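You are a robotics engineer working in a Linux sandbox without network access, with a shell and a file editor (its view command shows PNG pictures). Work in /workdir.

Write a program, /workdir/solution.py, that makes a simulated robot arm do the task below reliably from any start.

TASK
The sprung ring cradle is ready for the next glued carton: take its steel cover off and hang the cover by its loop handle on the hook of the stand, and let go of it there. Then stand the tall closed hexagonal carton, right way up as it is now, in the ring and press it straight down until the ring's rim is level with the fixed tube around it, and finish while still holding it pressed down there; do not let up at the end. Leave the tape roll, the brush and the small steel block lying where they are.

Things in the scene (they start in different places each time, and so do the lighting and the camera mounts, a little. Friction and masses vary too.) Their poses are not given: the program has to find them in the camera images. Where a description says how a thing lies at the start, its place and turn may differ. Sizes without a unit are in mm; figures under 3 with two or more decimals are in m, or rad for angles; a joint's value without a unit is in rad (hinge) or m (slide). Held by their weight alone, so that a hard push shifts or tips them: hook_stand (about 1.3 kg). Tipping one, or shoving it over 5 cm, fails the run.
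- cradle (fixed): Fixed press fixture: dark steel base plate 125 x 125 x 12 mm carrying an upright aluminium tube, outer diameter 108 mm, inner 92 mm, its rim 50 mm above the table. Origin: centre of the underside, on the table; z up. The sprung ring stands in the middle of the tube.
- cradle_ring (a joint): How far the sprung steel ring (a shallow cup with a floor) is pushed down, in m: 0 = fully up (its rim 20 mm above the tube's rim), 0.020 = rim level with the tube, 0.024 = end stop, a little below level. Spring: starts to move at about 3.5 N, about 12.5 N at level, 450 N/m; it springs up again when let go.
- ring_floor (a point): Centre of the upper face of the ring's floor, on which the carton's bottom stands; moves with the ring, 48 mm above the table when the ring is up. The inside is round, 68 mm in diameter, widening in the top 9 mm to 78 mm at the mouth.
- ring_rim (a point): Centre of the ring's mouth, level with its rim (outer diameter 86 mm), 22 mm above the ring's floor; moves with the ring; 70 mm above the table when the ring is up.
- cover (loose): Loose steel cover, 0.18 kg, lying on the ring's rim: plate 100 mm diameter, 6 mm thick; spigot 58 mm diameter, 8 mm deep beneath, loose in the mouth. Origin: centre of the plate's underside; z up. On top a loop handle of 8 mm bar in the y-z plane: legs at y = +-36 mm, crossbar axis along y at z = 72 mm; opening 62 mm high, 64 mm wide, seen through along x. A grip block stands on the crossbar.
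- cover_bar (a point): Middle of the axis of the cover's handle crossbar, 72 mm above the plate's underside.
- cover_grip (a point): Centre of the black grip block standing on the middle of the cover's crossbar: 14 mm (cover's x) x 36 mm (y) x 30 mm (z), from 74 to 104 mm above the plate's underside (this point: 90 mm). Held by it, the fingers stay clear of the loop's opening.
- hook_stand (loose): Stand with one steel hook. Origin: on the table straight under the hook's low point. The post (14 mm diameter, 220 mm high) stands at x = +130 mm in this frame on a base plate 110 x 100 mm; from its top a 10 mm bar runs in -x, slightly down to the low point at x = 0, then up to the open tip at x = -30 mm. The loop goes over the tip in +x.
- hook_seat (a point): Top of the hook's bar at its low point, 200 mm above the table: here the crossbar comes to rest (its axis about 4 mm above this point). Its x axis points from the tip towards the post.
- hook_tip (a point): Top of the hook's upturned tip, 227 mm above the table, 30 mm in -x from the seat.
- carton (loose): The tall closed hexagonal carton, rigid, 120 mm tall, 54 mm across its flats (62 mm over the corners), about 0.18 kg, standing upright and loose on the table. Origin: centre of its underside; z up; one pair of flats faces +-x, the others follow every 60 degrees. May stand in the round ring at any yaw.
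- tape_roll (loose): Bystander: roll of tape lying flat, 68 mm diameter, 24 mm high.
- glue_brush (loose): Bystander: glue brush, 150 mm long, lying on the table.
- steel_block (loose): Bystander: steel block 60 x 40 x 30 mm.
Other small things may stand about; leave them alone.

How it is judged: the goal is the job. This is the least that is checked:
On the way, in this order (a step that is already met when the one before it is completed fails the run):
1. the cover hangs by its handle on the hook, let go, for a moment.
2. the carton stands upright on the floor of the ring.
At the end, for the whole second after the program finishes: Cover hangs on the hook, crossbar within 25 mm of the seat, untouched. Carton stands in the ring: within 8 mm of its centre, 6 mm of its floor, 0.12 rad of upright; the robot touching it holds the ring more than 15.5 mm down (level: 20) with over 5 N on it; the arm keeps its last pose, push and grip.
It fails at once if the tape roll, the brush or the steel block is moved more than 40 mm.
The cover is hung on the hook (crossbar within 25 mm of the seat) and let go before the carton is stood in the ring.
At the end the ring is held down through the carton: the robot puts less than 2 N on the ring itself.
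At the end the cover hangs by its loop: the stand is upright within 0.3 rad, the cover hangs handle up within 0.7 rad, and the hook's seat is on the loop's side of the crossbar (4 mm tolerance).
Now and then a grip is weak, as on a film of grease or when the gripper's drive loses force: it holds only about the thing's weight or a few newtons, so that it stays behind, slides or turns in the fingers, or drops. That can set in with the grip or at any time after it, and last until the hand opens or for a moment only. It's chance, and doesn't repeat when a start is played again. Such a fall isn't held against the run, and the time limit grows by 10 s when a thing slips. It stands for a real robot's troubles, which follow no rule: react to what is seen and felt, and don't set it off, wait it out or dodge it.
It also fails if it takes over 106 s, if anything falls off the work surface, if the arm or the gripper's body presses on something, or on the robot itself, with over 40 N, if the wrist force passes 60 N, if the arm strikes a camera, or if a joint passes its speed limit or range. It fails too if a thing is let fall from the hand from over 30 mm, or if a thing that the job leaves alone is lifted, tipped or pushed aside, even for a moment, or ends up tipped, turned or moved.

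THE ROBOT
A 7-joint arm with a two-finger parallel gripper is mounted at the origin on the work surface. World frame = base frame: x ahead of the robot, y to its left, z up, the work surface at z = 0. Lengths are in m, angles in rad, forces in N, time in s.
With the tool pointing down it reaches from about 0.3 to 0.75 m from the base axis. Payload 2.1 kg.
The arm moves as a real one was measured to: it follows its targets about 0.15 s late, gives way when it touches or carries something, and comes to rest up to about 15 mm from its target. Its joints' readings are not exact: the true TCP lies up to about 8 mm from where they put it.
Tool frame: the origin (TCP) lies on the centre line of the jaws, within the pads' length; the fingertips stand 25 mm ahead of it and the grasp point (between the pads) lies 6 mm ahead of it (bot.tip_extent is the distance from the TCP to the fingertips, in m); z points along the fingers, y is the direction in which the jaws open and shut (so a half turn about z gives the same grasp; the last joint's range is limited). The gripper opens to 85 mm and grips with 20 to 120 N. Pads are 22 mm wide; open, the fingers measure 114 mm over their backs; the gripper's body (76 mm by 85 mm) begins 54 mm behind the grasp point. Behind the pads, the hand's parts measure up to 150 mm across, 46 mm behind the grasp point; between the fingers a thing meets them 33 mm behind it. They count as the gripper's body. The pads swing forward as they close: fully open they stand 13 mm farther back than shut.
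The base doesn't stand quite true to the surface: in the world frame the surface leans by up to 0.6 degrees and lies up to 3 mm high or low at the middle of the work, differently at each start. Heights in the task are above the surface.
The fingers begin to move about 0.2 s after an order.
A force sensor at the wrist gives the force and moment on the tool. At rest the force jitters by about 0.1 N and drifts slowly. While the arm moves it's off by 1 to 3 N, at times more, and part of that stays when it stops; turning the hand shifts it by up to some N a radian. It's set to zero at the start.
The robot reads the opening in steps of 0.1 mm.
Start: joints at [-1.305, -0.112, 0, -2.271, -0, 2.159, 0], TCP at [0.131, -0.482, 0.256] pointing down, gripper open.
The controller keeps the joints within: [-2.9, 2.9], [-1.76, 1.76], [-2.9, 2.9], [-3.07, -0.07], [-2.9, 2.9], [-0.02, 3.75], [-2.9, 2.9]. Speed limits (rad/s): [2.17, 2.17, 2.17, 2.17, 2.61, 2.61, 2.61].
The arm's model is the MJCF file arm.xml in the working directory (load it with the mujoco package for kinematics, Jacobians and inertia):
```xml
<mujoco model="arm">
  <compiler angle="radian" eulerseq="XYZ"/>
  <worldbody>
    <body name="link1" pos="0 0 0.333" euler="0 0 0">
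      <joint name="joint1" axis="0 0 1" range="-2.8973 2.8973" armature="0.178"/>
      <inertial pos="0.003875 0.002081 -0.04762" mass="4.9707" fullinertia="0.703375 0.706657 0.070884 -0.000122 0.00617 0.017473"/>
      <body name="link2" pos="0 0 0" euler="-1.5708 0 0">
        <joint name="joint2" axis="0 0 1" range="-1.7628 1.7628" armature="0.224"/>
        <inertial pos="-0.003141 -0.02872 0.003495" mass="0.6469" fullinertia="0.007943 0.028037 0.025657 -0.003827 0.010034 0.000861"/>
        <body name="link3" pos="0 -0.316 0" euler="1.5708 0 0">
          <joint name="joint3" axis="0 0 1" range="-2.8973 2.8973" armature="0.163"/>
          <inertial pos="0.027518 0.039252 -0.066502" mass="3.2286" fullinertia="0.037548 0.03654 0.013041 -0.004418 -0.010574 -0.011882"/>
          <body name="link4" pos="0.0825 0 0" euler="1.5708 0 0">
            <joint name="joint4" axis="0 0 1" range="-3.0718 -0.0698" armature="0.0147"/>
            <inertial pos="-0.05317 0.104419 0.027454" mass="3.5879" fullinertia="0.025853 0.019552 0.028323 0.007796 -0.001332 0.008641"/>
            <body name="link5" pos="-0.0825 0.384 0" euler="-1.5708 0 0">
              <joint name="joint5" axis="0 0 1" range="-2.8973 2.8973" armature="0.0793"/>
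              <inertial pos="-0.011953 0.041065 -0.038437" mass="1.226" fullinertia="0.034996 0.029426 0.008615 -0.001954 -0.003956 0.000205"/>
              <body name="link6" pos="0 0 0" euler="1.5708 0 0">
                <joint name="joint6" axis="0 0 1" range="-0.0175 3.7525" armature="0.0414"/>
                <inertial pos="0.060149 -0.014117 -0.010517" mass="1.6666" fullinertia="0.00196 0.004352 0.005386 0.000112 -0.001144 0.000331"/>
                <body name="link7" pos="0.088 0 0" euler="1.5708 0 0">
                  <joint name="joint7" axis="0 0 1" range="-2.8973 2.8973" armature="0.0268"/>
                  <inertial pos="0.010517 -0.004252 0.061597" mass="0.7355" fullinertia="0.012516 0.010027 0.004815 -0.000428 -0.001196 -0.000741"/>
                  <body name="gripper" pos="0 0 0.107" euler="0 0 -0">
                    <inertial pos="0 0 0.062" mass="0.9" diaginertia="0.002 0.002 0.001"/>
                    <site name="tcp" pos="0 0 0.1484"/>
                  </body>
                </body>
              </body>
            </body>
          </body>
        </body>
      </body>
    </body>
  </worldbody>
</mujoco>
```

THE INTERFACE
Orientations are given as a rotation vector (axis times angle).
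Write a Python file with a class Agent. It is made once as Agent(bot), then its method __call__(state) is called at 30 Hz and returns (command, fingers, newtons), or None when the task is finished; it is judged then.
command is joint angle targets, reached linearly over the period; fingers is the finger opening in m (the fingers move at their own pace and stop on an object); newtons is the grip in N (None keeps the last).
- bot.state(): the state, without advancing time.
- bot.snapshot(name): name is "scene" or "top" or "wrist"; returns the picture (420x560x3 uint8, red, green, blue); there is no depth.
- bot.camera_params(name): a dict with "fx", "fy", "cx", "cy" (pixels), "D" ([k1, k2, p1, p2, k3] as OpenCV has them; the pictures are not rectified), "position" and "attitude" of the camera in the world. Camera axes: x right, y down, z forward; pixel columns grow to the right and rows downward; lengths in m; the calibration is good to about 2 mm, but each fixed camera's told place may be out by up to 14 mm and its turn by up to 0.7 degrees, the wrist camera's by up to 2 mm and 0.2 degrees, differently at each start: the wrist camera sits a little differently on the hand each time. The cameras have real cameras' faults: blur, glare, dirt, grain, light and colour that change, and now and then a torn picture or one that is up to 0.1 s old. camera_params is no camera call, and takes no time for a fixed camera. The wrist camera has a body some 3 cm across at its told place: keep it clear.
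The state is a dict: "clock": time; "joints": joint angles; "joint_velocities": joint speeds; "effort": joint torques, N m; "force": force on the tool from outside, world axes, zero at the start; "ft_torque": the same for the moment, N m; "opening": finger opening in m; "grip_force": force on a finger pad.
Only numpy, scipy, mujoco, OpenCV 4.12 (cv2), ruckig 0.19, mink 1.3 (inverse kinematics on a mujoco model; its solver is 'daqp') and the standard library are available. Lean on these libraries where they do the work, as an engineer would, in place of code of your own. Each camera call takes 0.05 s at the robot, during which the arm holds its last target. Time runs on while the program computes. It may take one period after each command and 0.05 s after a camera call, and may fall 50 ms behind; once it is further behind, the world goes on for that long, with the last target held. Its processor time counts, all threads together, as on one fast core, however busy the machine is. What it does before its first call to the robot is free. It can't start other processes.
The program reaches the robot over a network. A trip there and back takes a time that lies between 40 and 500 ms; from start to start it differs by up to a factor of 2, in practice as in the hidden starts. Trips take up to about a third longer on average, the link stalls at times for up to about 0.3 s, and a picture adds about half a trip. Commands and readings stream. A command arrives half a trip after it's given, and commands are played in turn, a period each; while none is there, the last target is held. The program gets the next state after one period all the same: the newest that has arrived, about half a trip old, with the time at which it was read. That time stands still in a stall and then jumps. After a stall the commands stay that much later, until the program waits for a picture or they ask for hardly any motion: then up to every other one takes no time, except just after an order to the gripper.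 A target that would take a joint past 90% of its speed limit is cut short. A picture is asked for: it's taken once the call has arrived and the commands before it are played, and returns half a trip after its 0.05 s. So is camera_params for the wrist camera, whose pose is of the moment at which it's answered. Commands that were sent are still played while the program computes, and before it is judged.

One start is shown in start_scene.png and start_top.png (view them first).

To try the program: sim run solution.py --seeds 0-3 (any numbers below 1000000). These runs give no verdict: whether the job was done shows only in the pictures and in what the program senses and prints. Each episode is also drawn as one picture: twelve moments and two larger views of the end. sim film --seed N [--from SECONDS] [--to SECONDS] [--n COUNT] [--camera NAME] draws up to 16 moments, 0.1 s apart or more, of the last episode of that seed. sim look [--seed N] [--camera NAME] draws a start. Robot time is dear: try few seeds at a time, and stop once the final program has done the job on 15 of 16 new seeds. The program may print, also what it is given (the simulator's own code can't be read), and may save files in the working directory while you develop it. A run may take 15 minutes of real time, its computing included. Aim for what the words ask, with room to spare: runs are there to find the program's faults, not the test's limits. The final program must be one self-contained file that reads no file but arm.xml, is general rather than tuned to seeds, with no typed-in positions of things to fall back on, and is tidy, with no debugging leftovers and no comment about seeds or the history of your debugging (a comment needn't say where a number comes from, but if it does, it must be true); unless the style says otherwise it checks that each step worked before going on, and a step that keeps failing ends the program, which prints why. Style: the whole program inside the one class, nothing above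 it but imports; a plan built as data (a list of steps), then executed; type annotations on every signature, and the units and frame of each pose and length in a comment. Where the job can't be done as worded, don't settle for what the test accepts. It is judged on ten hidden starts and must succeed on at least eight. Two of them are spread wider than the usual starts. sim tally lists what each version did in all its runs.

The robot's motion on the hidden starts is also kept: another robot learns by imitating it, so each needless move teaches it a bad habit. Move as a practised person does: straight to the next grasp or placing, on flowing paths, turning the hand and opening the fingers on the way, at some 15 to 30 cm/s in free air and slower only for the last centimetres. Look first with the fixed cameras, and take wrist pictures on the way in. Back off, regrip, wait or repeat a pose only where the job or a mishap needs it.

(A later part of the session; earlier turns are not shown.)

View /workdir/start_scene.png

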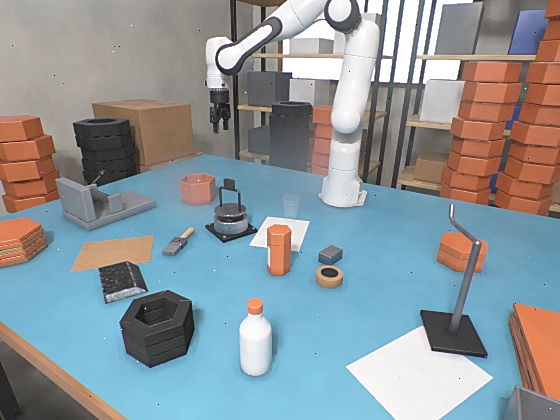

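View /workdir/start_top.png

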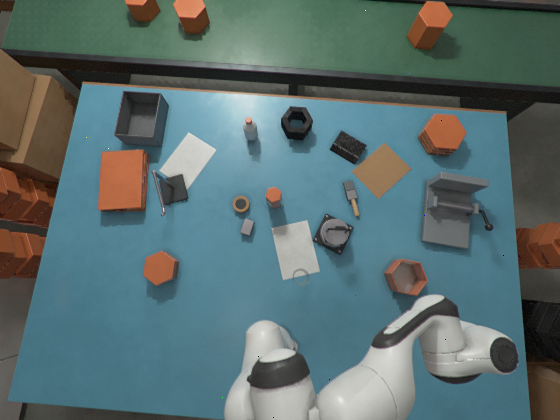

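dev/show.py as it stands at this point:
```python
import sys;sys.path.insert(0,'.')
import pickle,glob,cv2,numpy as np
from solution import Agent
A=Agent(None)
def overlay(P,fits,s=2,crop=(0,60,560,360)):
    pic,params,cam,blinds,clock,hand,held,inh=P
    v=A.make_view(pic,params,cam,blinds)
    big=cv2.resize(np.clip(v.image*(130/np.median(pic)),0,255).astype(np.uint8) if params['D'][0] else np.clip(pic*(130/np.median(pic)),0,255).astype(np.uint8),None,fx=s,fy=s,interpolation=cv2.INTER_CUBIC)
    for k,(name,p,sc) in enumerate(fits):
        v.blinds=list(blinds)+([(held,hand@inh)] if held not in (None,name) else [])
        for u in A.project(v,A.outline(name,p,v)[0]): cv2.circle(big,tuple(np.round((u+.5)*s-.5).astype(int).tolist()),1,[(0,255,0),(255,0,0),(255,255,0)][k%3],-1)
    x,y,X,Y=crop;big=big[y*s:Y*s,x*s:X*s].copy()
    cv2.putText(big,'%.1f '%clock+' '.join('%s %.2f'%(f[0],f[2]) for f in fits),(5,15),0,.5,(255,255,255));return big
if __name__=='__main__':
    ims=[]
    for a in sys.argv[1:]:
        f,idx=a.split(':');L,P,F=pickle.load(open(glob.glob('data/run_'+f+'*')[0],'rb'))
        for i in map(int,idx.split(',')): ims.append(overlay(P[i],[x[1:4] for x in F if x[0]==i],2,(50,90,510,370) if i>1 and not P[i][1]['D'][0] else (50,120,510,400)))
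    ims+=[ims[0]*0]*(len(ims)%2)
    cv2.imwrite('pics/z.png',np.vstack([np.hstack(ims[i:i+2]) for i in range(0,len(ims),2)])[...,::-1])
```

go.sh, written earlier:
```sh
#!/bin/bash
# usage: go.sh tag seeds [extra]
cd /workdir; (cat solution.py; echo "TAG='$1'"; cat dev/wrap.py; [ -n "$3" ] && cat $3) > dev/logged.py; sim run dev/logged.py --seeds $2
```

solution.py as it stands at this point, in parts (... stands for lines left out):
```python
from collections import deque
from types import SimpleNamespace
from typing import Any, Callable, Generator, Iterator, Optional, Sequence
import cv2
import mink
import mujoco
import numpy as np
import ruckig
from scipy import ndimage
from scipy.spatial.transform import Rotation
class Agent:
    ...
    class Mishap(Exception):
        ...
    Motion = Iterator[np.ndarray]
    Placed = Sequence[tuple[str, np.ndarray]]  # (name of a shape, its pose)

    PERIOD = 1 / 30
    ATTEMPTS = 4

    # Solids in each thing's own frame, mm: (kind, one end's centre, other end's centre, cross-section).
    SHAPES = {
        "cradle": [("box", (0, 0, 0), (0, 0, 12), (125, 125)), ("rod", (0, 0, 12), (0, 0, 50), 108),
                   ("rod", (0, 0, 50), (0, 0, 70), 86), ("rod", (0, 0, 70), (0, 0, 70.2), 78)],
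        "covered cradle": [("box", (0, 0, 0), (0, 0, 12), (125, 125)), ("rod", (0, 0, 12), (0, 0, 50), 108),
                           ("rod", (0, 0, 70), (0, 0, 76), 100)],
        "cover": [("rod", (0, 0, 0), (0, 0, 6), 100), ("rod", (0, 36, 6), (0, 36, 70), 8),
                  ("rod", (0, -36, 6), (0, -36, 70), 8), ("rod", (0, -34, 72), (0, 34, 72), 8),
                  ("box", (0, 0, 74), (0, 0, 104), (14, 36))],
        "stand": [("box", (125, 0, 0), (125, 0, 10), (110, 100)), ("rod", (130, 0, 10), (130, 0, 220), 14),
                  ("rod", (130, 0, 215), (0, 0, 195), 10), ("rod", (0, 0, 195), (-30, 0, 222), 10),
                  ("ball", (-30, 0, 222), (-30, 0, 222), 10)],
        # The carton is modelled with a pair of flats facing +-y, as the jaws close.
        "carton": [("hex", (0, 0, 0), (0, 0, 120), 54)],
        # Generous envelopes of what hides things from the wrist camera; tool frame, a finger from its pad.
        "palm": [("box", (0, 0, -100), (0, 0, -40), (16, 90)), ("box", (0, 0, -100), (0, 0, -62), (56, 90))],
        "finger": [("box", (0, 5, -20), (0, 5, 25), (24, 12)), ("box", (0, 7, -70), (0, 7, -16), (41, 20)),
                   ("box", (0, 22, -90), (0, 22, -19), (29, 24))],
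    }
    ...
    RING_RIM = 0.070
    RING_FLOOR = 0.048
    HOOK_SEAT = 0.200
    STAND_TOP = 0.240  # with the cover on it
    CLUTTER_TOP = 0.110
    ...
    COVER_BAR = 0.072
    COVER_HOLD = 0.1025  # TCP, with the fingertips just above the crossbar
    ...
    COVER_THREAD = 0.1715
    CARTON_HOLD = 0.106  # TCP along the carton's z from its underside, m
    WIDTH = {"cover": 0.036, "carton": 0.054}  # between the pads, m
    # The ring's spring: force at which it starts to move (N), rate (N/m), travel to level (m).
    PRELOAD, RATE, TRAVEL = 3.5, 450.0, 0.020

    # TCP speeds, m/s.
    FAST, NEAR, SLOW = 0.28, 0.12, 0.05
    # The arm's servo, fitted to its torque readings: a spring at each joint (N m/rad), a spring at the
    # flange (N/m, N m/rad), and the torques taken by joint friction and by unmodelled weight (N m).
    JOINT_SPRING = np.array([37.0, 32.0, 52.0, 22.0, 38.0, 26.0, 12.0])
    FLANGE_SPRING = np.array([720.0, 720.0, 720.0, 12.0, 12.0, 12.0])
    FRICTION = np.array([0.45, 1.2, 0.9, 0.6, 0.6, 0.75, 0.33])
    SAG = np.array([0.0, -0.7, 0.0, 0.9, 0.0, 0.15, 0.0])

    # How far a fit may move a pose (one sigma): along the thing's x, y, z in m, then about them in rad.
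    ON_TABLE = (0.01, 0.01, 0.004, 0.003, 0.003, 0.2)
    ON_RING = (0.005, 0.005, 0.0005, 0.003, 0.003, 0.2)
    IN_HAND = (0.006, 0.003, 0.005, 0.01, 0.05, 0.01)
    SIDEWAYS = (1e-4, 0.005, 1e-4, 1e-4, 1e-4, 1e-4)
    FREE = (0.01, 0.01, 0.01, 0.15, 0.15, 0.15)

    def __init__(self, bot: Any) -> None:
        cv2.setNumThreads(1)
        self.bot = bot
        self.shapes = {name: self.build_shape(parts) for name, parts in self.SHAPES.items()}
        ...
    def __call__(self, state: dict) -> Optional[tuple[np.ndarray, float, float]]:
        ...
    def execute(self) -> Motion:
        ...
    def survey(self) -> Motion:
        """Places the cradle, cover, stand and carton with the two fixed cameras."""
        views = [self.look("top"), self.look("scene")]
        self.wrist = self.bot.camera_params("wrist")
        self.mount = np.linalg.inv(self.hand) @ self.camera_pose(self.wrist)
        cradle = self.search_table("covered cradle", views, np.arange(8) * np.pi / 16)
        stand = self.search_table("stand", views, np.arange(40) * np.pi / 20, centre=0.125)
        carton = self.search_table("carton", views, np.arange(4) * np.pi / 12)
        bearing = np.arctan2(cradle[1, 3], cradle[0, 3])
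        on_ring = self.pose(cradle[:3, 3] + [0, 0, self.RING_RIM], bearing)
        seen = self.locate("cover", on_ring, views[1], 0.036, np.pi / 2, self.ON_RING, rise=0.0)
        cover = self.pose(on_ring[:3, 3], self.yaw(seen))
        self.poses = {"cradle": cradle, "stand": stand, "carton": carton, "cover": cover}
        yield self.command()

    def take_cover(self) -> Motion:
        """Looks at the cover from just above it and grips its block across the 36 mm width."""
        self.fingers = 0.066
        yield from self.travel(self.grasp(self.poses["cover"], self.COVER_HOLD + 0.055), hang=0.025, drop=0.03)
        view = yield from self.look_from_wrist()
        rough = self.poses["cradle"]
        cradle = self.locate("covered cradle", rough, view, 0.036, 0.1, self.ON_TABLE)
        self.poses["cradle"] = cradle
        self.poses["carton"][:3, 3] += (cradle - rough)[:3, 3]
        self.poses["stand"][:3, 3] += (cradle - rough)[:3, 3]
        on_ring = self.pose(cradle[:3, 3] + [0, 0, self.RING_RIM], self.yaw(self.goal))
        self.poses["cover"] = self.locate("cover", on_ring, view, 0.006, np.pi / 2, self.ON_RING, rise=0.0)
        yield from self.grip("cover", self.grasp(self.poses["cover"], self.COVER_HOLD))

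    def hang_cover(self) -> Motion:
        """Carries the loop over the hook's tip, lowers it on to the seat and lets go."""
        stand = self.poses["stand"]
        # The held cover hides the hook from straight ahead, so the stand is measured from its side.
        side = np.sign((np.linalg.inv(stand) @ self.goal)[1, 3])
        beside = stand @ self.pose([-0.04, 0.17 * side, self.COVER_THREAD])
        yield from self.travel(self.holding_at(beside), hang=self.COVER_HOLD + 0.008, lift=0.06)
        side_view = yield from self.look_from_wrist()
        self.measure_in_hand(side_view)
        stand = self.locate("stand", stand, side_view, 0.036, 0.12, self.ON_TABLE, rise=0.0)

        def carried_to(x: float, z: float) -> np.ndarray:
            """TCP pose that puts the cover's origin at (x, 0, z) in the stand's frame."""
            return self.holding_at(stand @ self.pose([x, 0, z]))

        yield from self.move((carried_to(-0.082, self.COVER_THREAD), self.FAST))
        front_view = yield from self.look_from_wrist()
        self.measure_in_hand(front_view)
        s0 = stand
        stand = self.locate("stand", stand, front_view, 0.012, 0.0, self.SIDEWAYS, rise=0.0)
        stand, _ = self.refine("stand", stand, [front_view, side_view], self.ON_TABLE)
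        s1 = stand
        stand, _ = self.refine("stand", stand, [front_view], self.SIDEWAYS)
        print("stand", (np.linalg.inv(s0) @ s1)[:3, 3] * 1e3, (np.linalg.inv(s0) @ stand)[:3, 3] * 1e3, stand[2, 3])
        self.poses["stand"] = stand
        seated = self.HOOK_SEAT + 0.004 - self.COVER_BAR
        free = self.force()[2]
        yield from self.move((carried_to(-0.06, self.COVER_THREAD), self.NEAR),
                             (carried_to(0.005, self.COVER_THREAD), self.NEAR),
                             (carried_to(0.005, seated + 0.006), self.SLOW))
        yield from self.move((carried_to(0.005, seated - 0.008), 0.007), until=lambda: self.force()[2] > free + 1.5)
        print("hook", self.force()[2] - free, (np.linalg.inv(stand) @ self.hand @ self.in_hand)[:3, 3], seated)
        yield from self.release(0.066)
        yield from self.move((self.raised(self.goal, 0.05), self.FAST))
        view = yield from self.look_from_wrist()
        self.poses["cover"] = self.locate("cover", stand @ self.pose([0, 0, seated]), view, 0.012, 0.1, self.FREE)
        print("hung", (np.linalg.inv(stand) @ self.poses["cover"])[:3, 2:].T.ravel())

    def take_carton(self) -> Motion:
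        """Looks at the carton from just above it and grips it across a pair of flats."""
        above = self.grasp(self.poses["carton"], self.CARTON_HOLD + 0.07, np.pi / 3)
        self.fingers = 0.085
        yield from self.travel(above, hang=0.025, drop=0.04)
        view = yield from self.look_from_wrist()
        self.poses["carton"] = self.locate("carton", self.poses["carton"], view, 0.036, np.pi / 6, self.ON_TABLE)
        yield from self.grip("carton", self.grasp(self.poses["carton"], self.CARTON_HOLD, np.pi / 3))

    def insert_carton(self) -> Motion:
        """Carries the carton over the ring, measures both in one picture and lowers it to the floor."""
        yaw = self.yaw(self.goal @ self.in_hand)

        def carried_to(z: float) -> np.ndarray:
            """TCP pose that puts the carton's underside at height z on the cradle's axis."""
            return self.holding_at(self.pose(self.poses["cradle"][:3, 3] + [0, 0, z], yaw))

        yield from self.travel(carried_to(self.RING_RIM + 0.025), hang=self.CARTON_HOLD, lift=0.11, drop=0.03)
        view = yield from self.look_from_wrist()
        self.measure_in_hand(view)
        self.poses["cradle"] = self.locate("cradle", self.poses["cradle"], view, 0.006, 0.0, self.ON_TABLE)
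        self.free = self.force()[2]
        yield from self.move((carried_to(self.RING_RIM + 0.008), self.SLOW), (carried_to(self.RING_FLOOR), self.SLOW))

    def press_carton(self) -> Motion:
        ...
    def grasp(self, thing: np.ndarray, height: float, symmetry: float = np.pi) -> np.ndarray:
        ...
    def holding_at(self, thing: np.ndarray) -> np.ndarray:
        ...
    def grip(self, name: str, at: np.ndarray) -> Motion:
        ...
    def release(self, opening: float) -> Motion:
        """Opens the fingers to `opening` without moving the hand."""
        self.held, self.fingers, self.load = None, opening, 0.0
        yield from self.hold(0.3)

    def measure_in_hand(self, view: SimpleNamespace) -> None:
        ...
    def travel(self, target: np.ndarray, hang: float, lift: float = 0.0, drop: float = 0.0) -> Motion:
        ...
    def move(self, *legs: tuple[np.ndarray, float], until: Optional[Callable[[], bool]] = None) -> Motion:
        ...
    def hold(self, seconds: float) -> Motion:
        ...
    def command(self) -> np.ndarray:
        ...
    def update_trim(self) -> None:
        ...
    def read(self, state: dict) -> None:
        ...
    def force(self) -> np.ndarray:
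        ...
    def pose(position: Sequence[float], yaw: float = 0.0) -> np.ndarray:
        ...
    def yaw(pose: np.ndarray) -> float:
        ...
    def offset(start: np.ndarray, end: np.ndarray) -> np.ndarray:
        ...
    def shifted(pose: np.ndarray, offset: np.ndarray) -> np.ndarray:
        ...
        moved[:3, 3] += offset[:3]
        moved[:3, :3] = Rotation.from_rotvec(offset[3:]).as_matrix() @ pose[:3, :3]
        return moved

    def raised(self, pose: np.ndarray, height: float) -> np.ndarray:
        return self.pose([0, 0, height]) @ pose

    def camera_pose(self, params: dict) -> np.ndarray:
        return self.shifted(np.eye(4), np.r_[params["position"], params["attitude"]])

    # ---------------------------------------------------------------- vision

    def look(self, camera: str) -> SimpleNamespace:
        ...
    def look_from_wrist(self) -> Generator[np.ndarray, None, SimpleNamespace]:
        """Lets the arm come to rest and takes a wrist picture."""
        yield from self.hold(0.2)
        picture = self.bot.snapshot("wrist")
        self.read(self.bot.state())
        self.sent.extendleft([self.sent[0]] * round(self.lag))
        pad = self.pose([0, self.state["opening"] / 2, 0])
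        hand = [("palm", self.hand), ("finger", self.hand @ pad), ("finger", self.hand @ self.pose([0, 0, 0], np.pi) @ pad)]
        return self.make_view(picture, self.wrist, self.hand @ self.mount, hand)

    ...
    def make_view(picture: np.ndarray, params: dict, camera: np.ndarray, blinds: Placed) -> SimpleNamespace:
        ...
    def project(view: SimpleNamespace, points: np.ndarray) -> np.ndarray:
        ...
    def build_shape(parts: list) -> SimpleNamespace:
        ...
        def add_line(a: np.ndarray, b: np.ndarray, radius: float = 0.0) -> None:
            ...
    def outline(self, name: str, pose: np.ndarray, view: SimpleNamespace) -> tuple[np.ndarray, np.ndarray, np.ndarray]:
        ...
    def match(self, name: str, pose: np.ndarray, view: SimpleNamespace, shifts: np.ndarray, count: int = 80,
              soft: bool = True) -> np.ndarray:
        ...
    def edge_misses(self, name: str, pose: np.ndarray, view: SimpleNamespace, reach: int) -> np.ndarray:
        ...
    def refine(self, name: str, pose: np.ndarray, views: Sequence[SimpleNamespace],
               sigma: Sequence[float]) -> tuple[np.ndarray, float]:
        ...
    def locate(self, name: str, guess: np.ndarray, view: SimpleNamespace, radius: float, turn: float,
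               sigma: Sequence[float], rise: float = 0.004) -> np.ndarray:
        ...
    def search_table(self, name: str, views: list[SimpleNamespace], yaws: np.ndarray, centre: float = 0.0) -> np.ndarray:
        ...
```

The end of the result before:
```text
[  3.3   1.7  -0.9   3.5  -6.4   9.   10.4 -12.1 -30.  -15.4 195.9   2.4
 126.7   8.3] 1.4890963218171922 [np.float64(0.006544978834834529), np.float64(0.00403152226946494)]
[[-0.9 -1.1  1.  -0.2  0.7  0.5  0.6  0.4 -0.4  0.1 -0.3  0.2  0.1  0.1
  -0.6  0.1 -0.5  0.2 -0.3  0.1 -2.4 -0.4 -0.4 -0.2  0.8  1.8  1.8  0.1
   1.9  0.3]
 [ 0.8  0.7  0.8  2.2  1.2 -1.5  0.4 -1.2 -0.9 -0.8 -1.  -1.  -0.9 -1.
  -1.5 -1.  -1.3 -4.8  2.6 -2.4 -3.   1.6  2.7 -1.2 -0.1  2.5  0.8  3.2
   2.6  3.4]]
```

```bash
cd /workdir; cat > dev/t8.py <<'E'
import sys;sys.path.insert(0,'dev');sys.path.insert(0,'.')
from show import *
import mujoco
np.set_printoptions(precision=1,suppress=True,linewidth=170)
m=A.planned.model;d=mujoco.MjData(m)
def vel(s):
    d.qpos[:]=s['joints'];mujoco.mj_forward(m,d);J=np.zeros((3,7));mujoco.mj_jacSite(m,d,J,None,0);return J@s['joint_velocities']*1e3
for r in sys.argv[1:]:
    L,P,F=pickle.load(open(glob.glob('data/run_'+r+'*')[0],'rb'));t=np.array([l['s']['clock'] for l in L])
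    for p in P[2:6]:
        i=np.searchsorted(t,p[4]-1e-6)
        print(r,'pic',round(p[4],2),'before',[(round(float(t[k]-p[4]),2),float(np.linalg.norm(vel(L[k]['s'])).round())) for k in (i-7,i-4,i-2,i-1)],'after',[(round(float(t[k]-p[4]),2),(L[k]['hand'][:3,3]-p[5][:3,3])*1e3,float(np.linalg.norm(vel(L[k]['s'])).round())) for k in (i,i+3,i+6)])
    # a stop that is seen in full: arrival at the cover
    i=next(k for k,l in enumerate(L) if l['f']==0);print([float(round((L[k]['hand'][2,3]-L[i]['goal'][2,3])*1e3,1)) for k in range(i,i+25)])
E
python dev/t8.py a_2655 a_2485
```

```text
a_2655 pic 5.13 before [(-0.58, 106.0), (-0.48, 89.0), (-0.39, 110.0), (-0.38, 110.0)] after [(0.15, array([-0. , -0.1, -0. ]), 1.0), (0.25, array([-0. , -0.1,  0. ]), 0.0), (0.33, array([-0. , -0.1,  0. ]), 1.0)]
a_2655 pic 10.5 before [(-0.58, 275.0), (-0.49, 249.0), (-0.43, 202.0), (-0.4, 180.0)] after [(0.1, array([ 0. , -0.2,  0.1]), 1.0), (0.24, array([ 0. , -0.2,  0.2]), 1.0), (0.34, array([ 0. , -0.2,  0.2]), 1.0)]
a_2655 pic 15.22 before [(-0.66, 1.0), (-0.56, 4.0), (-0.55, 5.0), (-0.52, 4.0)] after [(0.03, array([ 0.,  0., -0.]), 2.0), (0.1, array([ 0., -0.,  0.]), 1.0), (0.2, array([-0., -0., -0.]), 0.0)]
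a_2655 pic 18.6 before [(-0.67, 288.0), (-0.59, 277.0), (-0.48, 192.0), (-0.46, 163.0)] after [(0.17, array([ 0., -0., -0.]), 1.0), (0.27, array([ 0., -0.,  0.]), 1.0), (0.36, array([ 0., -0.,  0.]), 1.0)]
[28.1, 25.6, 22.3, 19.5, 16.7, 13.8, 11.0, 8.3, 5.7, 3.5, 2.5, 2.5, 0.9, -0.1, -0.9, -0.8, -0.7, -0.7, -0.7, -0.7, -0.6, -0.6, -0.6, -0.4, -0.4]
a_2485 pic 6.47 before [(-0.57, 94.0), (-0.43, 108.0), (-0.38, 99.0), (-0.34, 87.0)] after [(0.12, array([0., 0., 0.]), 0.0), (0.19, array([0., 0., 0.]), 1.0), (0.31, array([0., 0., 0.]), 1.0)]
a_2485 pic 11.28 before [(-0.58, 252.0), (-0.48, 174.0), (-0.43, 113.0), (-0.4, 86.0)] after [(0.09, array([-0., -0., -0.]), 1.0), (0.2, array([-0., -0., -0.]), 1.0), (0.3, array([ 0.,  0., -0.]), 1.0)]
a_2485 pic 15.21 before [(-0.57, 5.0), (-0.44, 3.0), (-0.38, 6.0), (-0.36, 7.0)] after [(0.03, array([-0., -0., -0.]), 1.0), (0.18, array([-0., -0., -0.]), 3.0), (0.27, array([ 0. , -0. ,  0.1]), 2.0)]
a_2485 pic 18.12 before [(-0.6, 285.0), (-0.46, 212.0), (-0.38, 132.0), (-0.35, 95.0)] after [(0.12, array([0., 0., 0.]), 2.0), (0.23, array([0., 0., 0.]), 2.0), (0.32, array([ 0., -0.,  0.]), 2.0)]
[21.3, 19.2, 16.3, 12.7, 9.8, 7.1, 4.5, 2.3, 0.5, -0.4, -1.2, -1.4, -1.4, -1.4, -1.2, -1.2, -1.2, -1.2, -1.0, -0.9, -0.8, -0.8, -0.8, -0.8, -0.8]
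```

```bash
cd /workdir; cat >> dev/t7.py <<'E'
e0=[sets[s][2][0].eye.copy() for s in (0,1)]
def res2(x):
    for s in (0,1): sets[s][2][0].eye=e0[s]+np.r_[x[14+2*s:16+2*s],0]
    return np.r_[res(x),x[14:]*200]
r=least_squares(res2,np.r_[np.zeros(8),-.03,-.02,.2,0,.125,.01,0,0,0,0],x_scale=.001);print(r.x*1e3,r.fun.std(),[sets[s][0][2,3]+r.x[4*s+2] for s in (0,1)]);print(r.fun[:-5].reshape(-1,2).T)
fs=sorted(glob.glob('data/probe_*'),key=lambda f:int(f.split('_')[1]));det=pickle.load(open('data/det.pkl','rb'))
S=list(A.SHAPES['stand']);S[3:4]=[('rod',(0,0,195),(-16,0,198),10),('rod',(-16,0,198),(-30,0,222),10)];A.shapes['stand']=A.build_shape(S);ims=[]
for i in (0,2,5,6):
    d=pickle.load(open(fs[i],'rb'));P=(d['scene'][0],d['scene_p'],A.camera_pose(d['scene_p']),[],0,None,None,None);v=A.make_view(*P[:4])
    p,sc=A.refine('stand',det[i,'stand'][1],[v],[.01]*3+[.003,.003,.1]);u=A.project(v,(p@[.05,0,.2,1])[:3]).astype(int)
    c=(u[0]-50,u[1]-30,u[0]+50,u[1]+30);ims.append(np.hstack([overlay(P,[('stand',p,sc)],7,c),overlay(P,[],7,c)]))
cv2.imwrite('pics/z.png',np.vstack(ims)[...,::-1])
E
python dev/t7.py
```

View /workdir/pics/z.png

```text
[  3.3   1.7  -0.9   3.5  -6.4   9.   10.4 -12.1 -30.  -15.4 195.9   2.4
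 126.7   8.3] 1.4890963218171922 [np.float64(0.006544978834834529), np.float64(0.00403152226946494)]
[[-0.9 -1.1  1.  -0.2  0.7  0.5  0.6  0.4 -0.4  0.1 -0.3  0.2  0.1  0.1
  -0.6  0.1 -0.5  0.2 -0.3  0.1 -2.4 -0.4 -0.4 -0.2  0.8  1.8  1.8  0.1
   1.9  0.3]
 [ 0.8  0.7  0.8  2.2  1.2 -1.5  0.4 -1.2 -0.9 -0.8 -1.  -1.  -0.9 -1.
  -1.5 -1.  -1.3 -4.8  2.6 -2.4 -3.   1.6  2.7 -1.2 -0.1  2.5  0.8  3.2
   2.6  3.4]]
[  3.4   1.5  -0.4   4.9  -8.9   7.7   5.4  -5.9 -30.  -15.1 195.7   2.8
 128.1   7.5   1.8  -0.1  -9.7   0.3] 0.894697523997377 [np.float64(0.007069680250906319), np.float64(-0.0009757381319639826)]
[[-0.4 -1.3  0.8 -0.1  0.9  0.4  0.5  0.2 -0.6  0.1 -0.3  0.3  0.2  0.1
  -0.6  0.1 -0.4  1.5 -1.   0.7 -2.  -1.  -0.9 -0.4 -0.3  1.4  1.8 -0.
   1.5  0.2]
 [-0.4  1.1  1.   1.3  0.5 -1.1  0.9 -1.4 -1.1 -0.3 -0.3 -0.5 -0.4 -0.5
  -0.9 -0.6 -0.9 -1.7 -0.5  0.4 -0.5 -1.   0.   0.9  1.7  1.1 -0.3  1.5
   0.8  1.3]]
```

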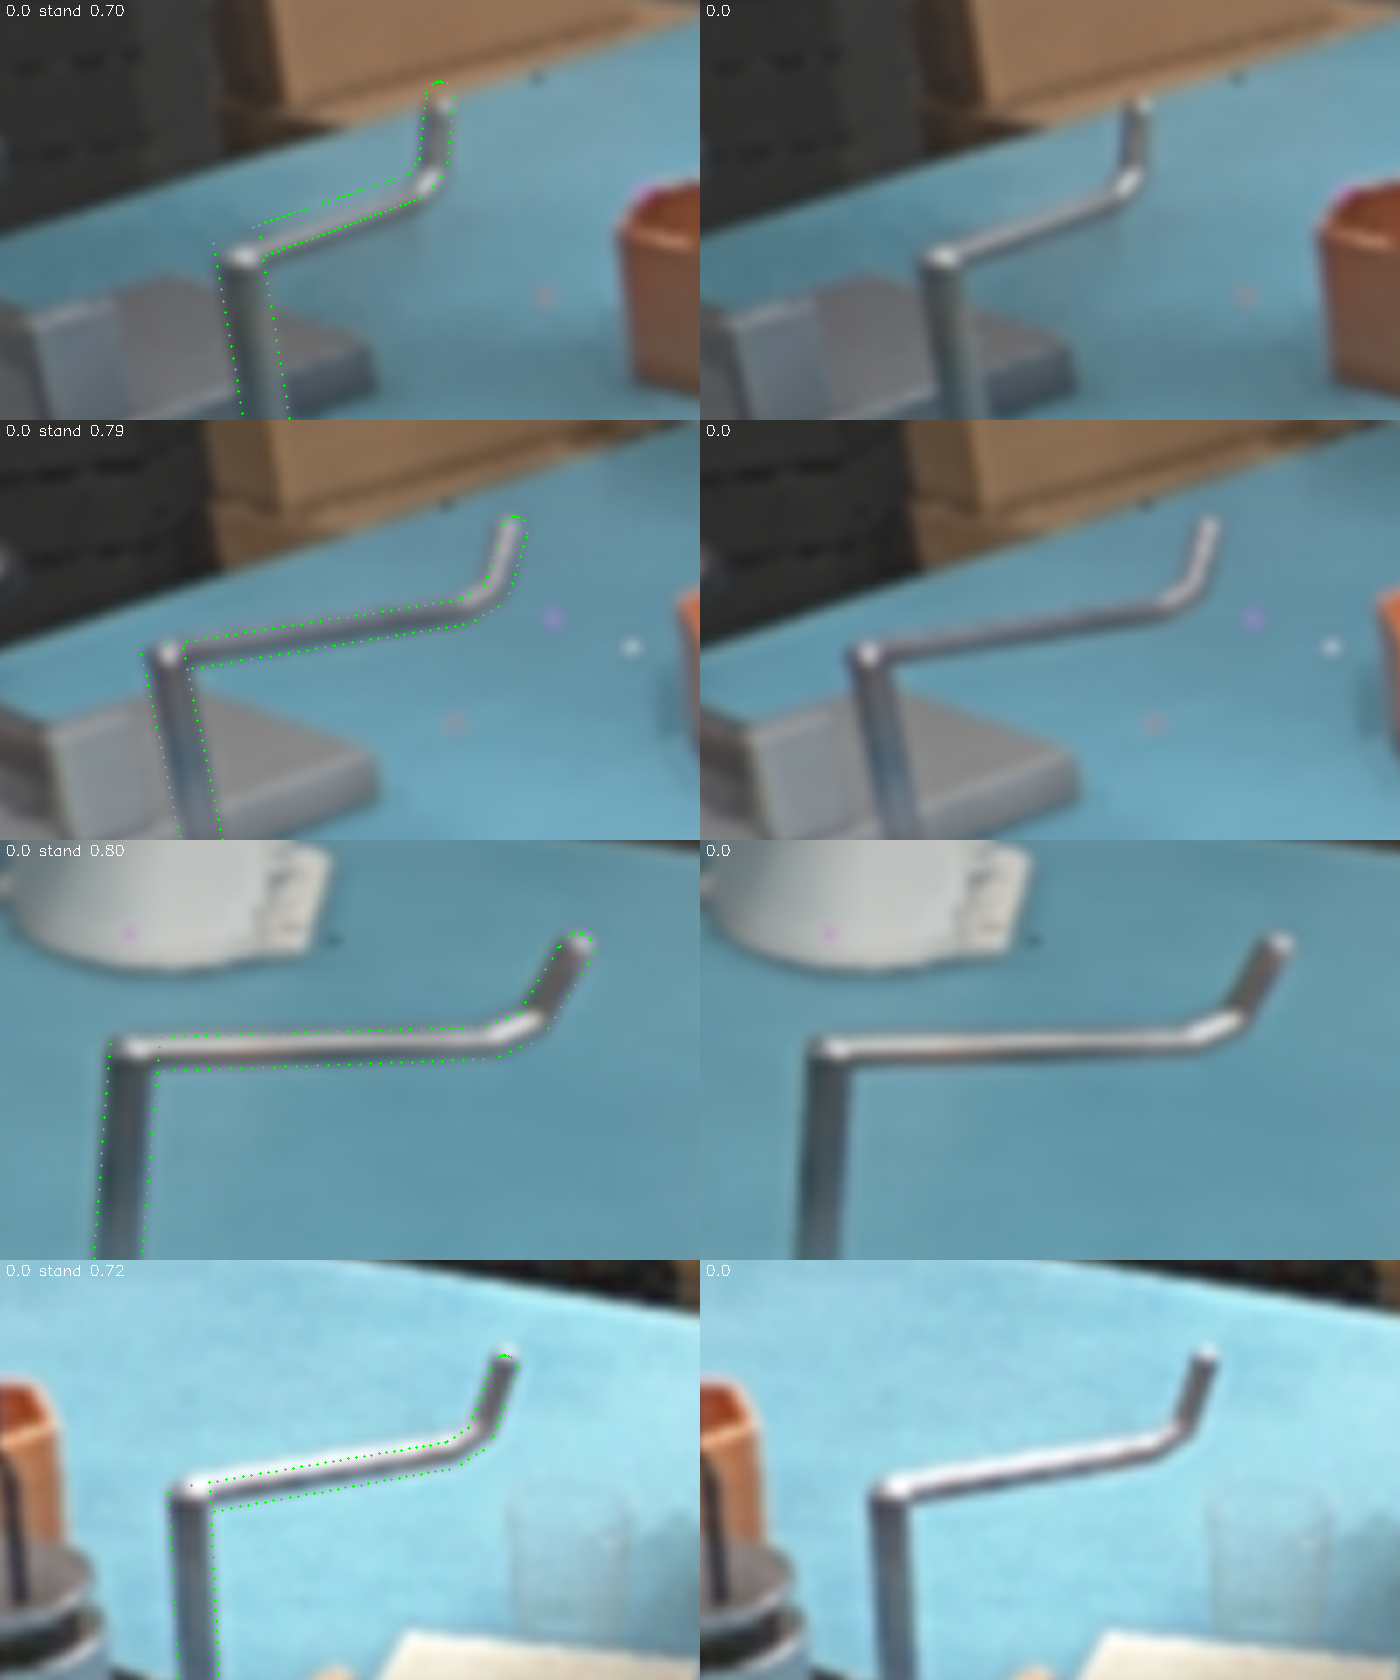

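```bash
cd /workdir; sed -i 's/("rod", (0, 0, 195), (-30, 0, 222), 10),/("rod", (0, 0, 195), (-16, 0, 198), 10),/; s/                  ("ball", (-30/                  ("rod", (-16, 0, 198), (-30, 0, 222), 10), ("ball", (-30/' solution.py; cat > dev/t9.py <<'E'
exec(open('dev/t6.py').read().split('sets=[]')[0])
for r,e in (('a_2655','ex_3286'),('a_2485','ex_3287')):
    L,P,F=pickle.load(open(glob.glob('data/run_'+r+'*')[0],'rb'));log,pics,_=pickle.load(open('data/'+e+'.pkl','rb'))
    mount=np.linalg.inv(P[3][5])@P[3][2];V=[]
    for n,im,p,a,b,tag in pics[2:]:
        A.read(b);cam=A.camera_pose(p);print(tag,A.offset(A.hand@mount,cam)*1e3);V.append((tag,A.make_view(im,p,cam,blinds(A.hand,b['opening']))))
    for k in (2,3,4,5): V.append(('run%d'%k,A.make_view(*P[k][:3],blinds(P[k][5],[.066,.035,.06,.085][k-2]))))
    car=[f for f in F if f[1]=='carton'][0][2]@A.pose([0,0,0],np.pi/6);cr=F[0][2]
    for tag,v in V:
        for name,g in (('carton',car),('covered cradle' if tag[:3]!='run' or tag=='run2' else 'cradle',cr)):
            try:p=A.locate(name,g,v,.016,0.,A.ON_TABLE,0.)
            except A.Mishap: continue
            print('   ',tag,name,A.offset(g,p)[:3]*1e3,round(A.match(name,p,v,np.zeros((1,3)),200,False)[0]*100),len(A.outline(name,p,v)[0]))
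E
python dev/t9.py
```

```text
lid1 [-0.  0.  0.  0.  0. -0.]
lid2 [-0.  0.  0. -0.  0. -0.]
st1 [-0.  0.  0.  0.  0.  0.]
st2 [-0.  0.  0.  0.  0.  0.]
c1 [-0.  0.  0.  0.  0. -0.]
    lid1 carton [-8.2 -8.   0.7] 68 154
    lid1 covered cradle [-0.9 -1.1  0.7] 69 326
    lid2 carton [-9.2 -8.1  1.1] 78 109
    lid2 covered cradle [-0.1  0.5  0.2] 66 310
    st1 carton [10.5 -4.7 -0.3] 55 109
    st1 covered cradle [14.  -9.1  0.1] 71 124
    st2 carton [ 7.9 -6.9  0.2] 70 192
    st2 covered cradle [ 11.1 -10.9   0.2] 73 123
    c1 carton [-0.5 -0.6  1. ] 82 192
    c1 covered cradle [ 3.9 -4.3 -0.7] 79 300
    run2 carton [-8.6 -4.4 -2.1] 73 171
    run2 covered cradle [ 0.1  0.1 -1. ] 64 315
    run3 cradle [11.  -7.3  0.8] 63 444
    run4 carton [ 8.9 -5.1  1.9] 66 192
    run5 carton [ 0.1 -0.1 -0.1] 81 192
    run5 cradle [ 4.4 -4.1 -1.2] 79 275
lid1 [ 0.  0. -0. -0.  0.  0.]
lid2 [-0.  0. -0.  0. -0.  0.]
st1 [-0. -0. -0. -0.  0.  0.]
st2 [ 0.  0. -0.  0.  0.  0.]
c1 [-0.  0. -0.  0.  0.  0.]
    lid1 carton [ 3.9 -2.4  0.7] 82 192
    lid1 covered cradle [-0.2 -1.5  1.1] 74 364
    lid2 carton [ 3.5 -0.8  1.8] 84 183
    lid2 covered cradle [-1.1 -0.3 -0.1] 73 353
    st1 carton [-6.5 -8.   0.7] 66 192
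    st1 covered cradle [-11.8 -14.2  -3.4] 60 420
    st2 carton [-4.  -7.4  0.1] 68 154
    st2 covered cradle [ -9.7 -15.3  -2.7] 64 418
    c1 carton [-0.2 -0.4  1.3] 74 152
    c1 covered cradle [-4.8 -0.4 -4.5] 71 346
    run2 carton [ 5.  -0.5  1.7] 86 172
    run2 covered cradle [ 0.   0.1 -0. ] 64 311
    run3 carton [-3.3 -1.3  0.4] 65 139
    run3 cradle [-14.1 -13.8   0.1] 68 440
    run4 carton [-4.4 -8.3  0.4] 68 154
    run4 cradle [-10.9 -16.9  -0.9] 58 219
    run5 carton [ 0. -0.  0.] 82 154
    run5 cradle [ -8.5 -10.    0. ] 68 425
```

```bash
cd /workdir; cat > dev/ed.py <<'E'
s=open('solution.py').read()
def rep(a,b):
    global s
    assert s.count(a)>=1,a
    s=s.replace(a,b)
def between(a,b,new):
    global s
    i=s.index(a);j=s.index(b,i);s=s[:i]+new+s[j:]
def save(): open('solution.py','w').write(s)
E
python - <<'E'
exec(open('dev/ed.py').read())
rep('''    SHAPES = {
''','''    HOOK = [("rod", (130, 0, 215), (0, 0, 195), 10), ("rod", (0, 0, 195), (-16, 0, 198), 10),
            ("rod", (-16, 0, 198), (-30, 0, 222), 10), ("ball", (-30, 0, 222), (-30, 0, 222), 10)]
    SHAPES = {
''')
between('        "stand": [','        # The carton is','''        "stand": [("box", (126, 0, 0), (126, 0, 9), (110, 100)), ("rod", (130, 0, 9), (130, 0, 220), 14)] + HOOK,
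        "hook": HOOK,
''')
rep('ON_TABLE = (0.01, 0.01, 0.004, 0.003, 0.003, 0.2)','ON_TABLE = (0.01, 0.01, 0.006, 0.012, 0.012, 0.2)')
rep('SIDEWAYS = (1e-4, 0.005,','SLIDING = (0.005, 0.005,')
rep('''        cradle = self.locate("covered cradle", rough, view, 0.036, 0.1, self.ON_TABLE)
''','''        cradle = self.locate("covered cradle", rough, view, 0.036, 0.1, self.ON_TABLE, rise=0.008)
        cradle = self.upright(cradle, self.RING_RIM)
''')
rep('''view, 0.036, np.pi / 6, self.ON_TABLE)
''','''view, 0.036, np.pi / 6, self.ON_TABLE)
        self.poses["carton"] = self.upright(self.poses["carton"], self.CARTON_HOLD)
''')
rep('''        self.poses["cradle"] = self.locate("cradle", self.poses["cradle"], view, 0.006, 0.0, self.ON_TABLE)
''','''        cradle = self.locate("cradle", self.poses["cradle"], view, 0.008, 0.0, self.ON_TABLE, rise=0.0)
        self.poses["cradle"] = self.upright(cradle, self.RING_RIM)
''')
rep('''side_view, 0.036, 0.12, self.ON_TABLE, rise=0.0)
''','''side_view, 0.036, 0.12, self.ON_TABLE)
        table = self.poses["stand"][2, 3]
        stand = self.upright(self.refine("hook", stand, [side_view], self.SLIDING)[0], self.HOOK_SEAT)
''')
between('        s0 = stand','        seated =','''        hook = self.locate("hook", stand, front_view, 0.014, 0.0, self.SLIDING, rise=0.0)
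        # The front view's ray to the seat meets the side view's plane through the hook's bar.
        ray = hook[:3, 3] + [0, 0, self.HOOK_SEAT] - front_view.eye
        normal = np.cross(stand[:3, 3] + [0, 0, self.HOOK_SEAT] - side_view.eye, stand[:3, 0])
        seat = front_view.eye + ray * ((side_view.eye - front_view.eye) @ normal) / (ray @ normal)
        print("stand z: prior %.1f side %.1f tri %.1f" % (table * 1e3, stand[2, 3] * 1e3, seat[2] * 1e3 - 200))
        stand = self.poses["stand"] = self.pose(seat - [0, 0, self.HOOK_SEAT], self.yaw(stand))
''')
rep('''    def camera_pose(''','''    def upright(self, pose: np.ndarray, height: float) -> np.ndarray:
        """The pose with its tilt taken out, about the point at `height` on its z axis."""
        return self.pose(pose[:3, 3] + height * (pose[:3, 2] - [0, 0, 1]), self.yaw(pose))

    def camera_pose(''')
rep('self.hold(0.2)','self.hold(0.3)')
rep('''print("hook", self.force()[2] - free, (np.linalg.inv(stand) @ self.hand @ self.in_hand)[:3, 3], seated)''','''print("hook", self.force()[2] - free, ((np.linalg.inv(stand) @ self.hand @ self.in_hand)[:3, 3] - [0, 0, seated]) * 1e3)''')
rep('np.array([37.0, 32.0, 52.0, 22.0, 38.0, 26.0, 12.0])','np.array([37.0, 34.0, 53.0, 22.0, 40.0, 28.0, 14.0])')
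rep('[720.0, 720.0, 720.0, 12.0, 12.0, 12.0]','[710.0, 710.0, 710.0, 11.0, 11.0, 11.0]')
save()
E
dev/go.sh b 0-3
```

```text
seed 0: ran (33.13 s, 2.04 s of it while the program computed)
  peaks (forces smoothed over 0.04 s; joint_speed as a share of its limit): {'wrist_N': 10.33, 'joint_speed': 0.31}
  printed:
      0.0 cover 0.58 [-11.5  -8.   -0.    0.    0.1 638.5] z 70.0
      5.6 covered cradle 0.63 [ 9.2 -4.1  1.4 -5.  -5.8 16.1] z 1.4
      5.6 cover 0.51 [ 2.1  0.4 -0.  -0.7 -0.1 27.5] z 71.4
    grip cover [-1.755  0.942 -0.067 -0.57   3.948 -0.783] 0.034917 14.14550959199465
      11.0 cover 0.60 [-2.8 -0.3 -1.3 -0.2  6.8  0.7] z 172.6
    in hand [-2.791 -0.253 -1.311 -0.203  6.792  0.658]
      11.0 stand 0.76 [ 3.4  4.  -0.4 -8.5  3.8 21. ] z 1.0
      12.9 cover 0.62 [-0.1 -0.1  0.4 -0.3  1.4 -0.1] z 172.5
    in hand [-0.084 -0.122  0.449 -0.348  1.387 -0.106]
      12.9 hook 0.68 [-1.1 -3.2 -0.  -0.  -0.  -0. ] z 1.0
    stand z: prior 1.4 side 1.0 tri 4.5
    hook 1.5375229221202393 [ 5.873 -0.293  1.835]
      17.7 cover 0.48 [  6.7  -3.3   0.6 -14.5  13.  -13. ] z 137.1
    hung [ 0.009  0.017  1.     0.007 -0.002  0.133]
      20.8 carton 0.80 [ 1.1  4.   4.1 -5.8 -3.7 42. ] z 5.5
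    grip carton [ 0.096  0.077  0.096  2.328  4.416 -2.321] 0.053354 14.926677318747267
      25.8 carton 0.72 [ 2.3  1.1 -3.6 -1.5 -0.8  0.4] z 89.9
    in hand [ 2.277  1.135 -3.578 -1.469 -0.803  0.426]
      25.8 cradle 0.84 [ 1.4  0.1  1.9 -8.  -2.7 -5.6] z 3.2
    press -1.3 N, down -19.9, felt level 10.7
    press -1.4 N, down -2.2, felt level 28.6
    press -0.2 N, down 1.5, felt level 29.6
    press 6.1 N, down 11.9, felt level 26.3
    press 9.5 N, down 20.6, felt level 27.2
    press 11.0 N, down 22.5, felt level 25.7
    press 11.2 N, down 22.5, felt level 25.4
    press 11.0 N, down 22.2, felt level 25.5
    press 10.8 N, down 22.0, felt level 25.8
    press 10.7 N, down 22.0, felt level 25.9
    press 10.8 N, down 22.0, felt level 25.7
    press 10.7 N, down 22.0, felt level 25.9
      31.7 carton 0.75 [-1.1 -1.   3.  -3.8 -0.5 -2.4] z 32.9
    in hand [-1.099 -0.978  2.976 -3.843 -0.477 -2.394]
    Done: the cover hangs on the hook and the carton holds the ring down.
    data/run_b_2655_0124.pkl
seed 1: ran (38.0 s, 2.26 s of it while the program computed)
  peaks (forces smoothed over 0.04 s; joint_speed as a share of its limit): {'wrist_N': 3.57, 'joint_speed': 0.36}
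  printed:
      0.0 cover 0.71 [  21.1   -7.9   -0.    -0.1   -0.  -488.5] z 70.0
      7.0 covered cradle 0.69 [  7.6 -15.2   3.   -6.4  -3.3   1.9] z 3.0
      7.0 cover 0.53 [-0.6  0.1 -0.1 -0.1 -0.2 88.7] z 73.0
    grip cover [-1.396  0.581  0.78  -1.676  3.061 -3.999] 0.034917 13.190138397385347
      11.7 cover 0.51 [ -0.2  -2.7  -2.4   4.  -13.7  -0.9] z 173.8
    in hand [ -0.224  -2.7    -2.427   3.971 -13.67   -0.851]
      11.7 stand 0.69 [  1.9 -14.5  -4.   -7.9   7.3   7.7] z -0.9
      13.6 cover 0.58 [-0.4 -0.9 -0.3 -4.4  6.6  1.3] z 170.6
    in hand [-0.363 -0.901 -0.302 -4.371  6.641  1.348]
      13.6 hook 0.30 [-9.9  6.6 -0.   0.  -0.   0. ] z -0.9
    13.6 s: could not hang the cover: the hook is not seen where it should be
      17.4 covered cradle 0.81 [ 0.6 -1.1  0.  -2.2  6.9 -0.4] z 3.1
      17.4 cover 0.41 [-6.9  2.  -0.1 -0.1 -0.3 33.4] z 73.0
    19.1 s: could not take the cover: the cover slipped out of the fingers
      20.9 covered cradle 0.81 [-0.2  0.1  0.5 -4.6  4.1  2.1] z 3.6
      20.9 cover 0.43 [ -7.1   1.4  -0.   -0.1   0.1 -24.6] z 73.6
    24.9 s: could not take the cover: the fingers closed to 0 mm
      26.6 covered cradle 0.81 [-0.1 -0.3  0.8 -3.9  2.9 -0.3] z 4.4
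      26.6 cover 0.40 [  -0.3   -2.1   -0.    -0.    -0.1 -142.2] z 74.3
    30.6 s: could not take the cover: the fingers closed to 0 mm
      32.5 covered cradle 0.82 [-0.6 -0.4 -1.5 -3.1  6.2 -0.5] z 2.9
      32.5 cover 0.41 [   0.6   -1.6    0.     0.1    0.2 -195. ] z 72.9
    36.5 s: could not take the cover: the fingers closed to 0 mm
    Giving up: 'take the cover' failed 4 times.
    data/run_b_2485_0088.pkl
seed 2: ran (34.63 s, 2.17 s of it while the program computed)
  peaks (forces smoothed over 0.04 s; joint_speed as a share of its limit): {'wrist_N': 11.44, 'joint_speed': 0.45}
  printed:
      0.0 cover 0.64 [ 4.7 11.1 -0.1 -0.   0.1 62.4] z 69.9
      6.8 covered cradle 0.71 [ -1.8 -15.3   1.8  -3.8  -9.4   6.8] z 1.8
      6.8 cover 0.58 [-0.8  0.6 -0.  -0.3 -0.5 50.6] z 71.7
    grip cover [-1.539  1.112  0.773 -0.261  3.939 -1.535] 0.034917 15.827105971981348
      11.3 cover 0.62 [-1.1  0.3  0.  12.5 15.  -0.8] z 176.5
    in hand [-1.119  0.27   0.007 12.451 15.029 -0.836]
      11.3 stand 0.72 [ 9.3  8.2 -2.6  3.6  0.8  1.6] z -0.8
      13.2 cover 0.56 [ 0.1  0.   0.1 -0.  -0.8 -0.5] z 168.9
    in hand [ 0.078  0.039  0.075 -0.021 -0.772 -0.494]
      13.2 hook 0.42 [-4.1 -2.7 -0.  -0.  -0.  -0. ] z -0.8
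    stand z: prior 1.7 side -0.8 tri 3.9
    hook 1.785661492655178 [ 5.129 -0.012 -0.032]
      18.3 cover 0.43 [  4.7  -3.8  -1.7   2.1 -15.6   0.5] z 134.2
    hung [-0.011 -0.011  1.     0.006 -0.     0.13 ]
      22.1 carton 0.83 [-13.2 -10.5  -3.2  -4.1  -3.4  30.7] z -1.5
    grip carton [-0.236  0.306 -0.668  4.228  4.829 -0.186] 0.053354 15.661602381701176
      27.4 carton 0.75 [ 0.8 -0.1 -2.6 -0.8  2.1 -1.5] z 93.0
    in hand [ 0.796 -0.14  -2.618 -0.815  2.061 -1.48 ]
      27.4 cradle 0.76 [ 0.6 -0.2 -1.9 -7.7 -8.7 -1. ] z -0.1
    press 0.1 N, down -15.0, felt level 12.6
    press -0.2 N, down -1.7, felt level 26.5
    press 5.9 N, down 6.5, felt level 21.1
    press 9.7 N, down 15.5, felt level 21.7
    press 12.5 N, down 21.5, felt level 21.5
    press 12.9 N, down 21.5, felt level 20.6
    press 12.9 N, down 21.4, felt level 20.5
    press 12.8 N, down 21.4, felt level 20.7
    press 12.8 N, down 21.4, felt level 20.7
    press 12.8 N, down 21.4, felt level 20.8
    press 12.8 N, down 21.4, felt level 20.8
    press 12.7 N, down 21.3, felt level 21.0
      33.2 carton 0.82 [-0.9 -0.3  3.  -2.2 -3.5 -2.9] z 29.6
    in hand [-0.856 -0.282  2.96  -2.15  -3.527 -2.926]
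    Done: the cover hangs on the hook and the carton holds the ring down.
    data/run_b_2541_0123.pkl
seed 3: ran (37.38 s, 2.22 s of it while the program computed)
  peaks (forces smoothed over 0.04 s; joint_speed as a share of its limit): {'wrist_N': 10.33, 'joint_speed': 0.38}
  printed:
      0.0 cover 0.72 [  12.     8.7   -0.1   -0.    -0.  -613.3] z 69.9
      7.0 covered cradle 0.76 [  5.5   1.    3.8   1.5 -11.2   4.7] z 3.8
      7.0 cover 0.58 [-1.4  0.9 -0.1 -0.2 -0.8 -8.8] z 73.6
    grip cover [-0.605 -0.593  0.583 -2.878  0.78   0.06 ] 0.034814 12.995247750521944
    9.5 s: could not hang the cover: the cover slipped out of the fingers
      11.2 covered cradle 0.76 [ 1.1 -0.1  2.8 -4.1 -1.3 -3.7] z 6.6
      11.2 cover 0.54 [-2.2  3.6 -0.1  0.  -0.4 -7.8] z 76.5
    grip cover [-1.508 -0.023 -0.218 -0.666  1.049  0.965] 0.034608 12.673292326863331
      15.9 cover 0.61 [  0.2  -0.6  -4.9  -1.9 -17.3   0.2] z 174.1
    in hand [  0.228  -0.591  -4.881  -1.931 -17.318   0.164]
      15.9 stand 0.73 [ -4.8  -4.4  -4.    1.   -5.6 -21. ] z 2.6
      17.7 cover 0.62 [-0.9  0.  -4.6 -0.9 -0.   0.3] z 170.1
    in hand [-0.944  0.043 -4.583 -0.926 -0.011  0.314]
      17.7 hook 0.71 [-6.8 -1.7 -0.  -0.  -0.  -0. ] z 2.6
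    stand z: prior 6.6 side 2.6 tri -0.2
    hook 1.6173512330427915 [ 5.964 -0.038 -1.638]
      22.5 cover 0.52 [  6.4  -1.9  -0.6  -3.5 -11.9   3. ] z 131.2
    hung [-0.012  0.002  1.     0.007 -0.001  0.131]
      24.9 carton 0.79 [ -7.6  -5.1  -4.6  -1.7  -3.2 -18. ] z 2.0
    grip carton [ 0.001  0.696 -0.744  2.655  7.738  1.802] 0.053354 12.360580860472734
      30.0 carton 0.62 [  0.4  -1.1  -2.5  -8.  -11.1  -1.3] z 96.1
    in hand [  0.434  -1.146  -2.513  -8.034 -11.111  -1.299]
      30.0 cradle 0.79 [ -0.8   0.6  -5.1  -1.8 -10.2   2.7] z 1.5
    press 1.2 N, down -15.2, felt level 10.0
    press 1.1 N, down -0.4, felt level 24.9
    press 7.1 N, down 8.7, felt level 20.8
    press 11.0 N, down 17.1, felt level 20.5
    press 13.3 N, down 21.6, felt level 19.7
    press 13.5 N, down 21.6, felt level 19.3
    press 13.6 N, down 21.6, felt level 19.1
    press 13.6 N, down 21.6, felt level 19.2
    press 13.5 N, down 21.5, felt level 19.2
    press 13.4 N, down 21.3, felt level 19.3
    press 13.3 N, down 21.2, felt level 19.4
    press 13.2 N, down 21.2, felt level 19.6
      35.9 carton 0.65 [-0.4  0.2  1.7 -2.2 -2.  -1.2] z 30.5
    in hand [-0.409  0.228  1.687 -2.222 -1.95  -1.243]
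    Done: the cover hangs on the hook and the carton holds the ring down.
    data/run_b_2556_0012.pkl
seed 0 drawn, picture: /workdir/pics/film_16_0.png
seed 1 drawn, picture: /workdir/pics/film_16_1.png
seed 2 drawn, picture: /workdir/pics/film_16_2.png
seed 3 drawn, picture: /workdir/pics/film_16_3.png
4 run
```

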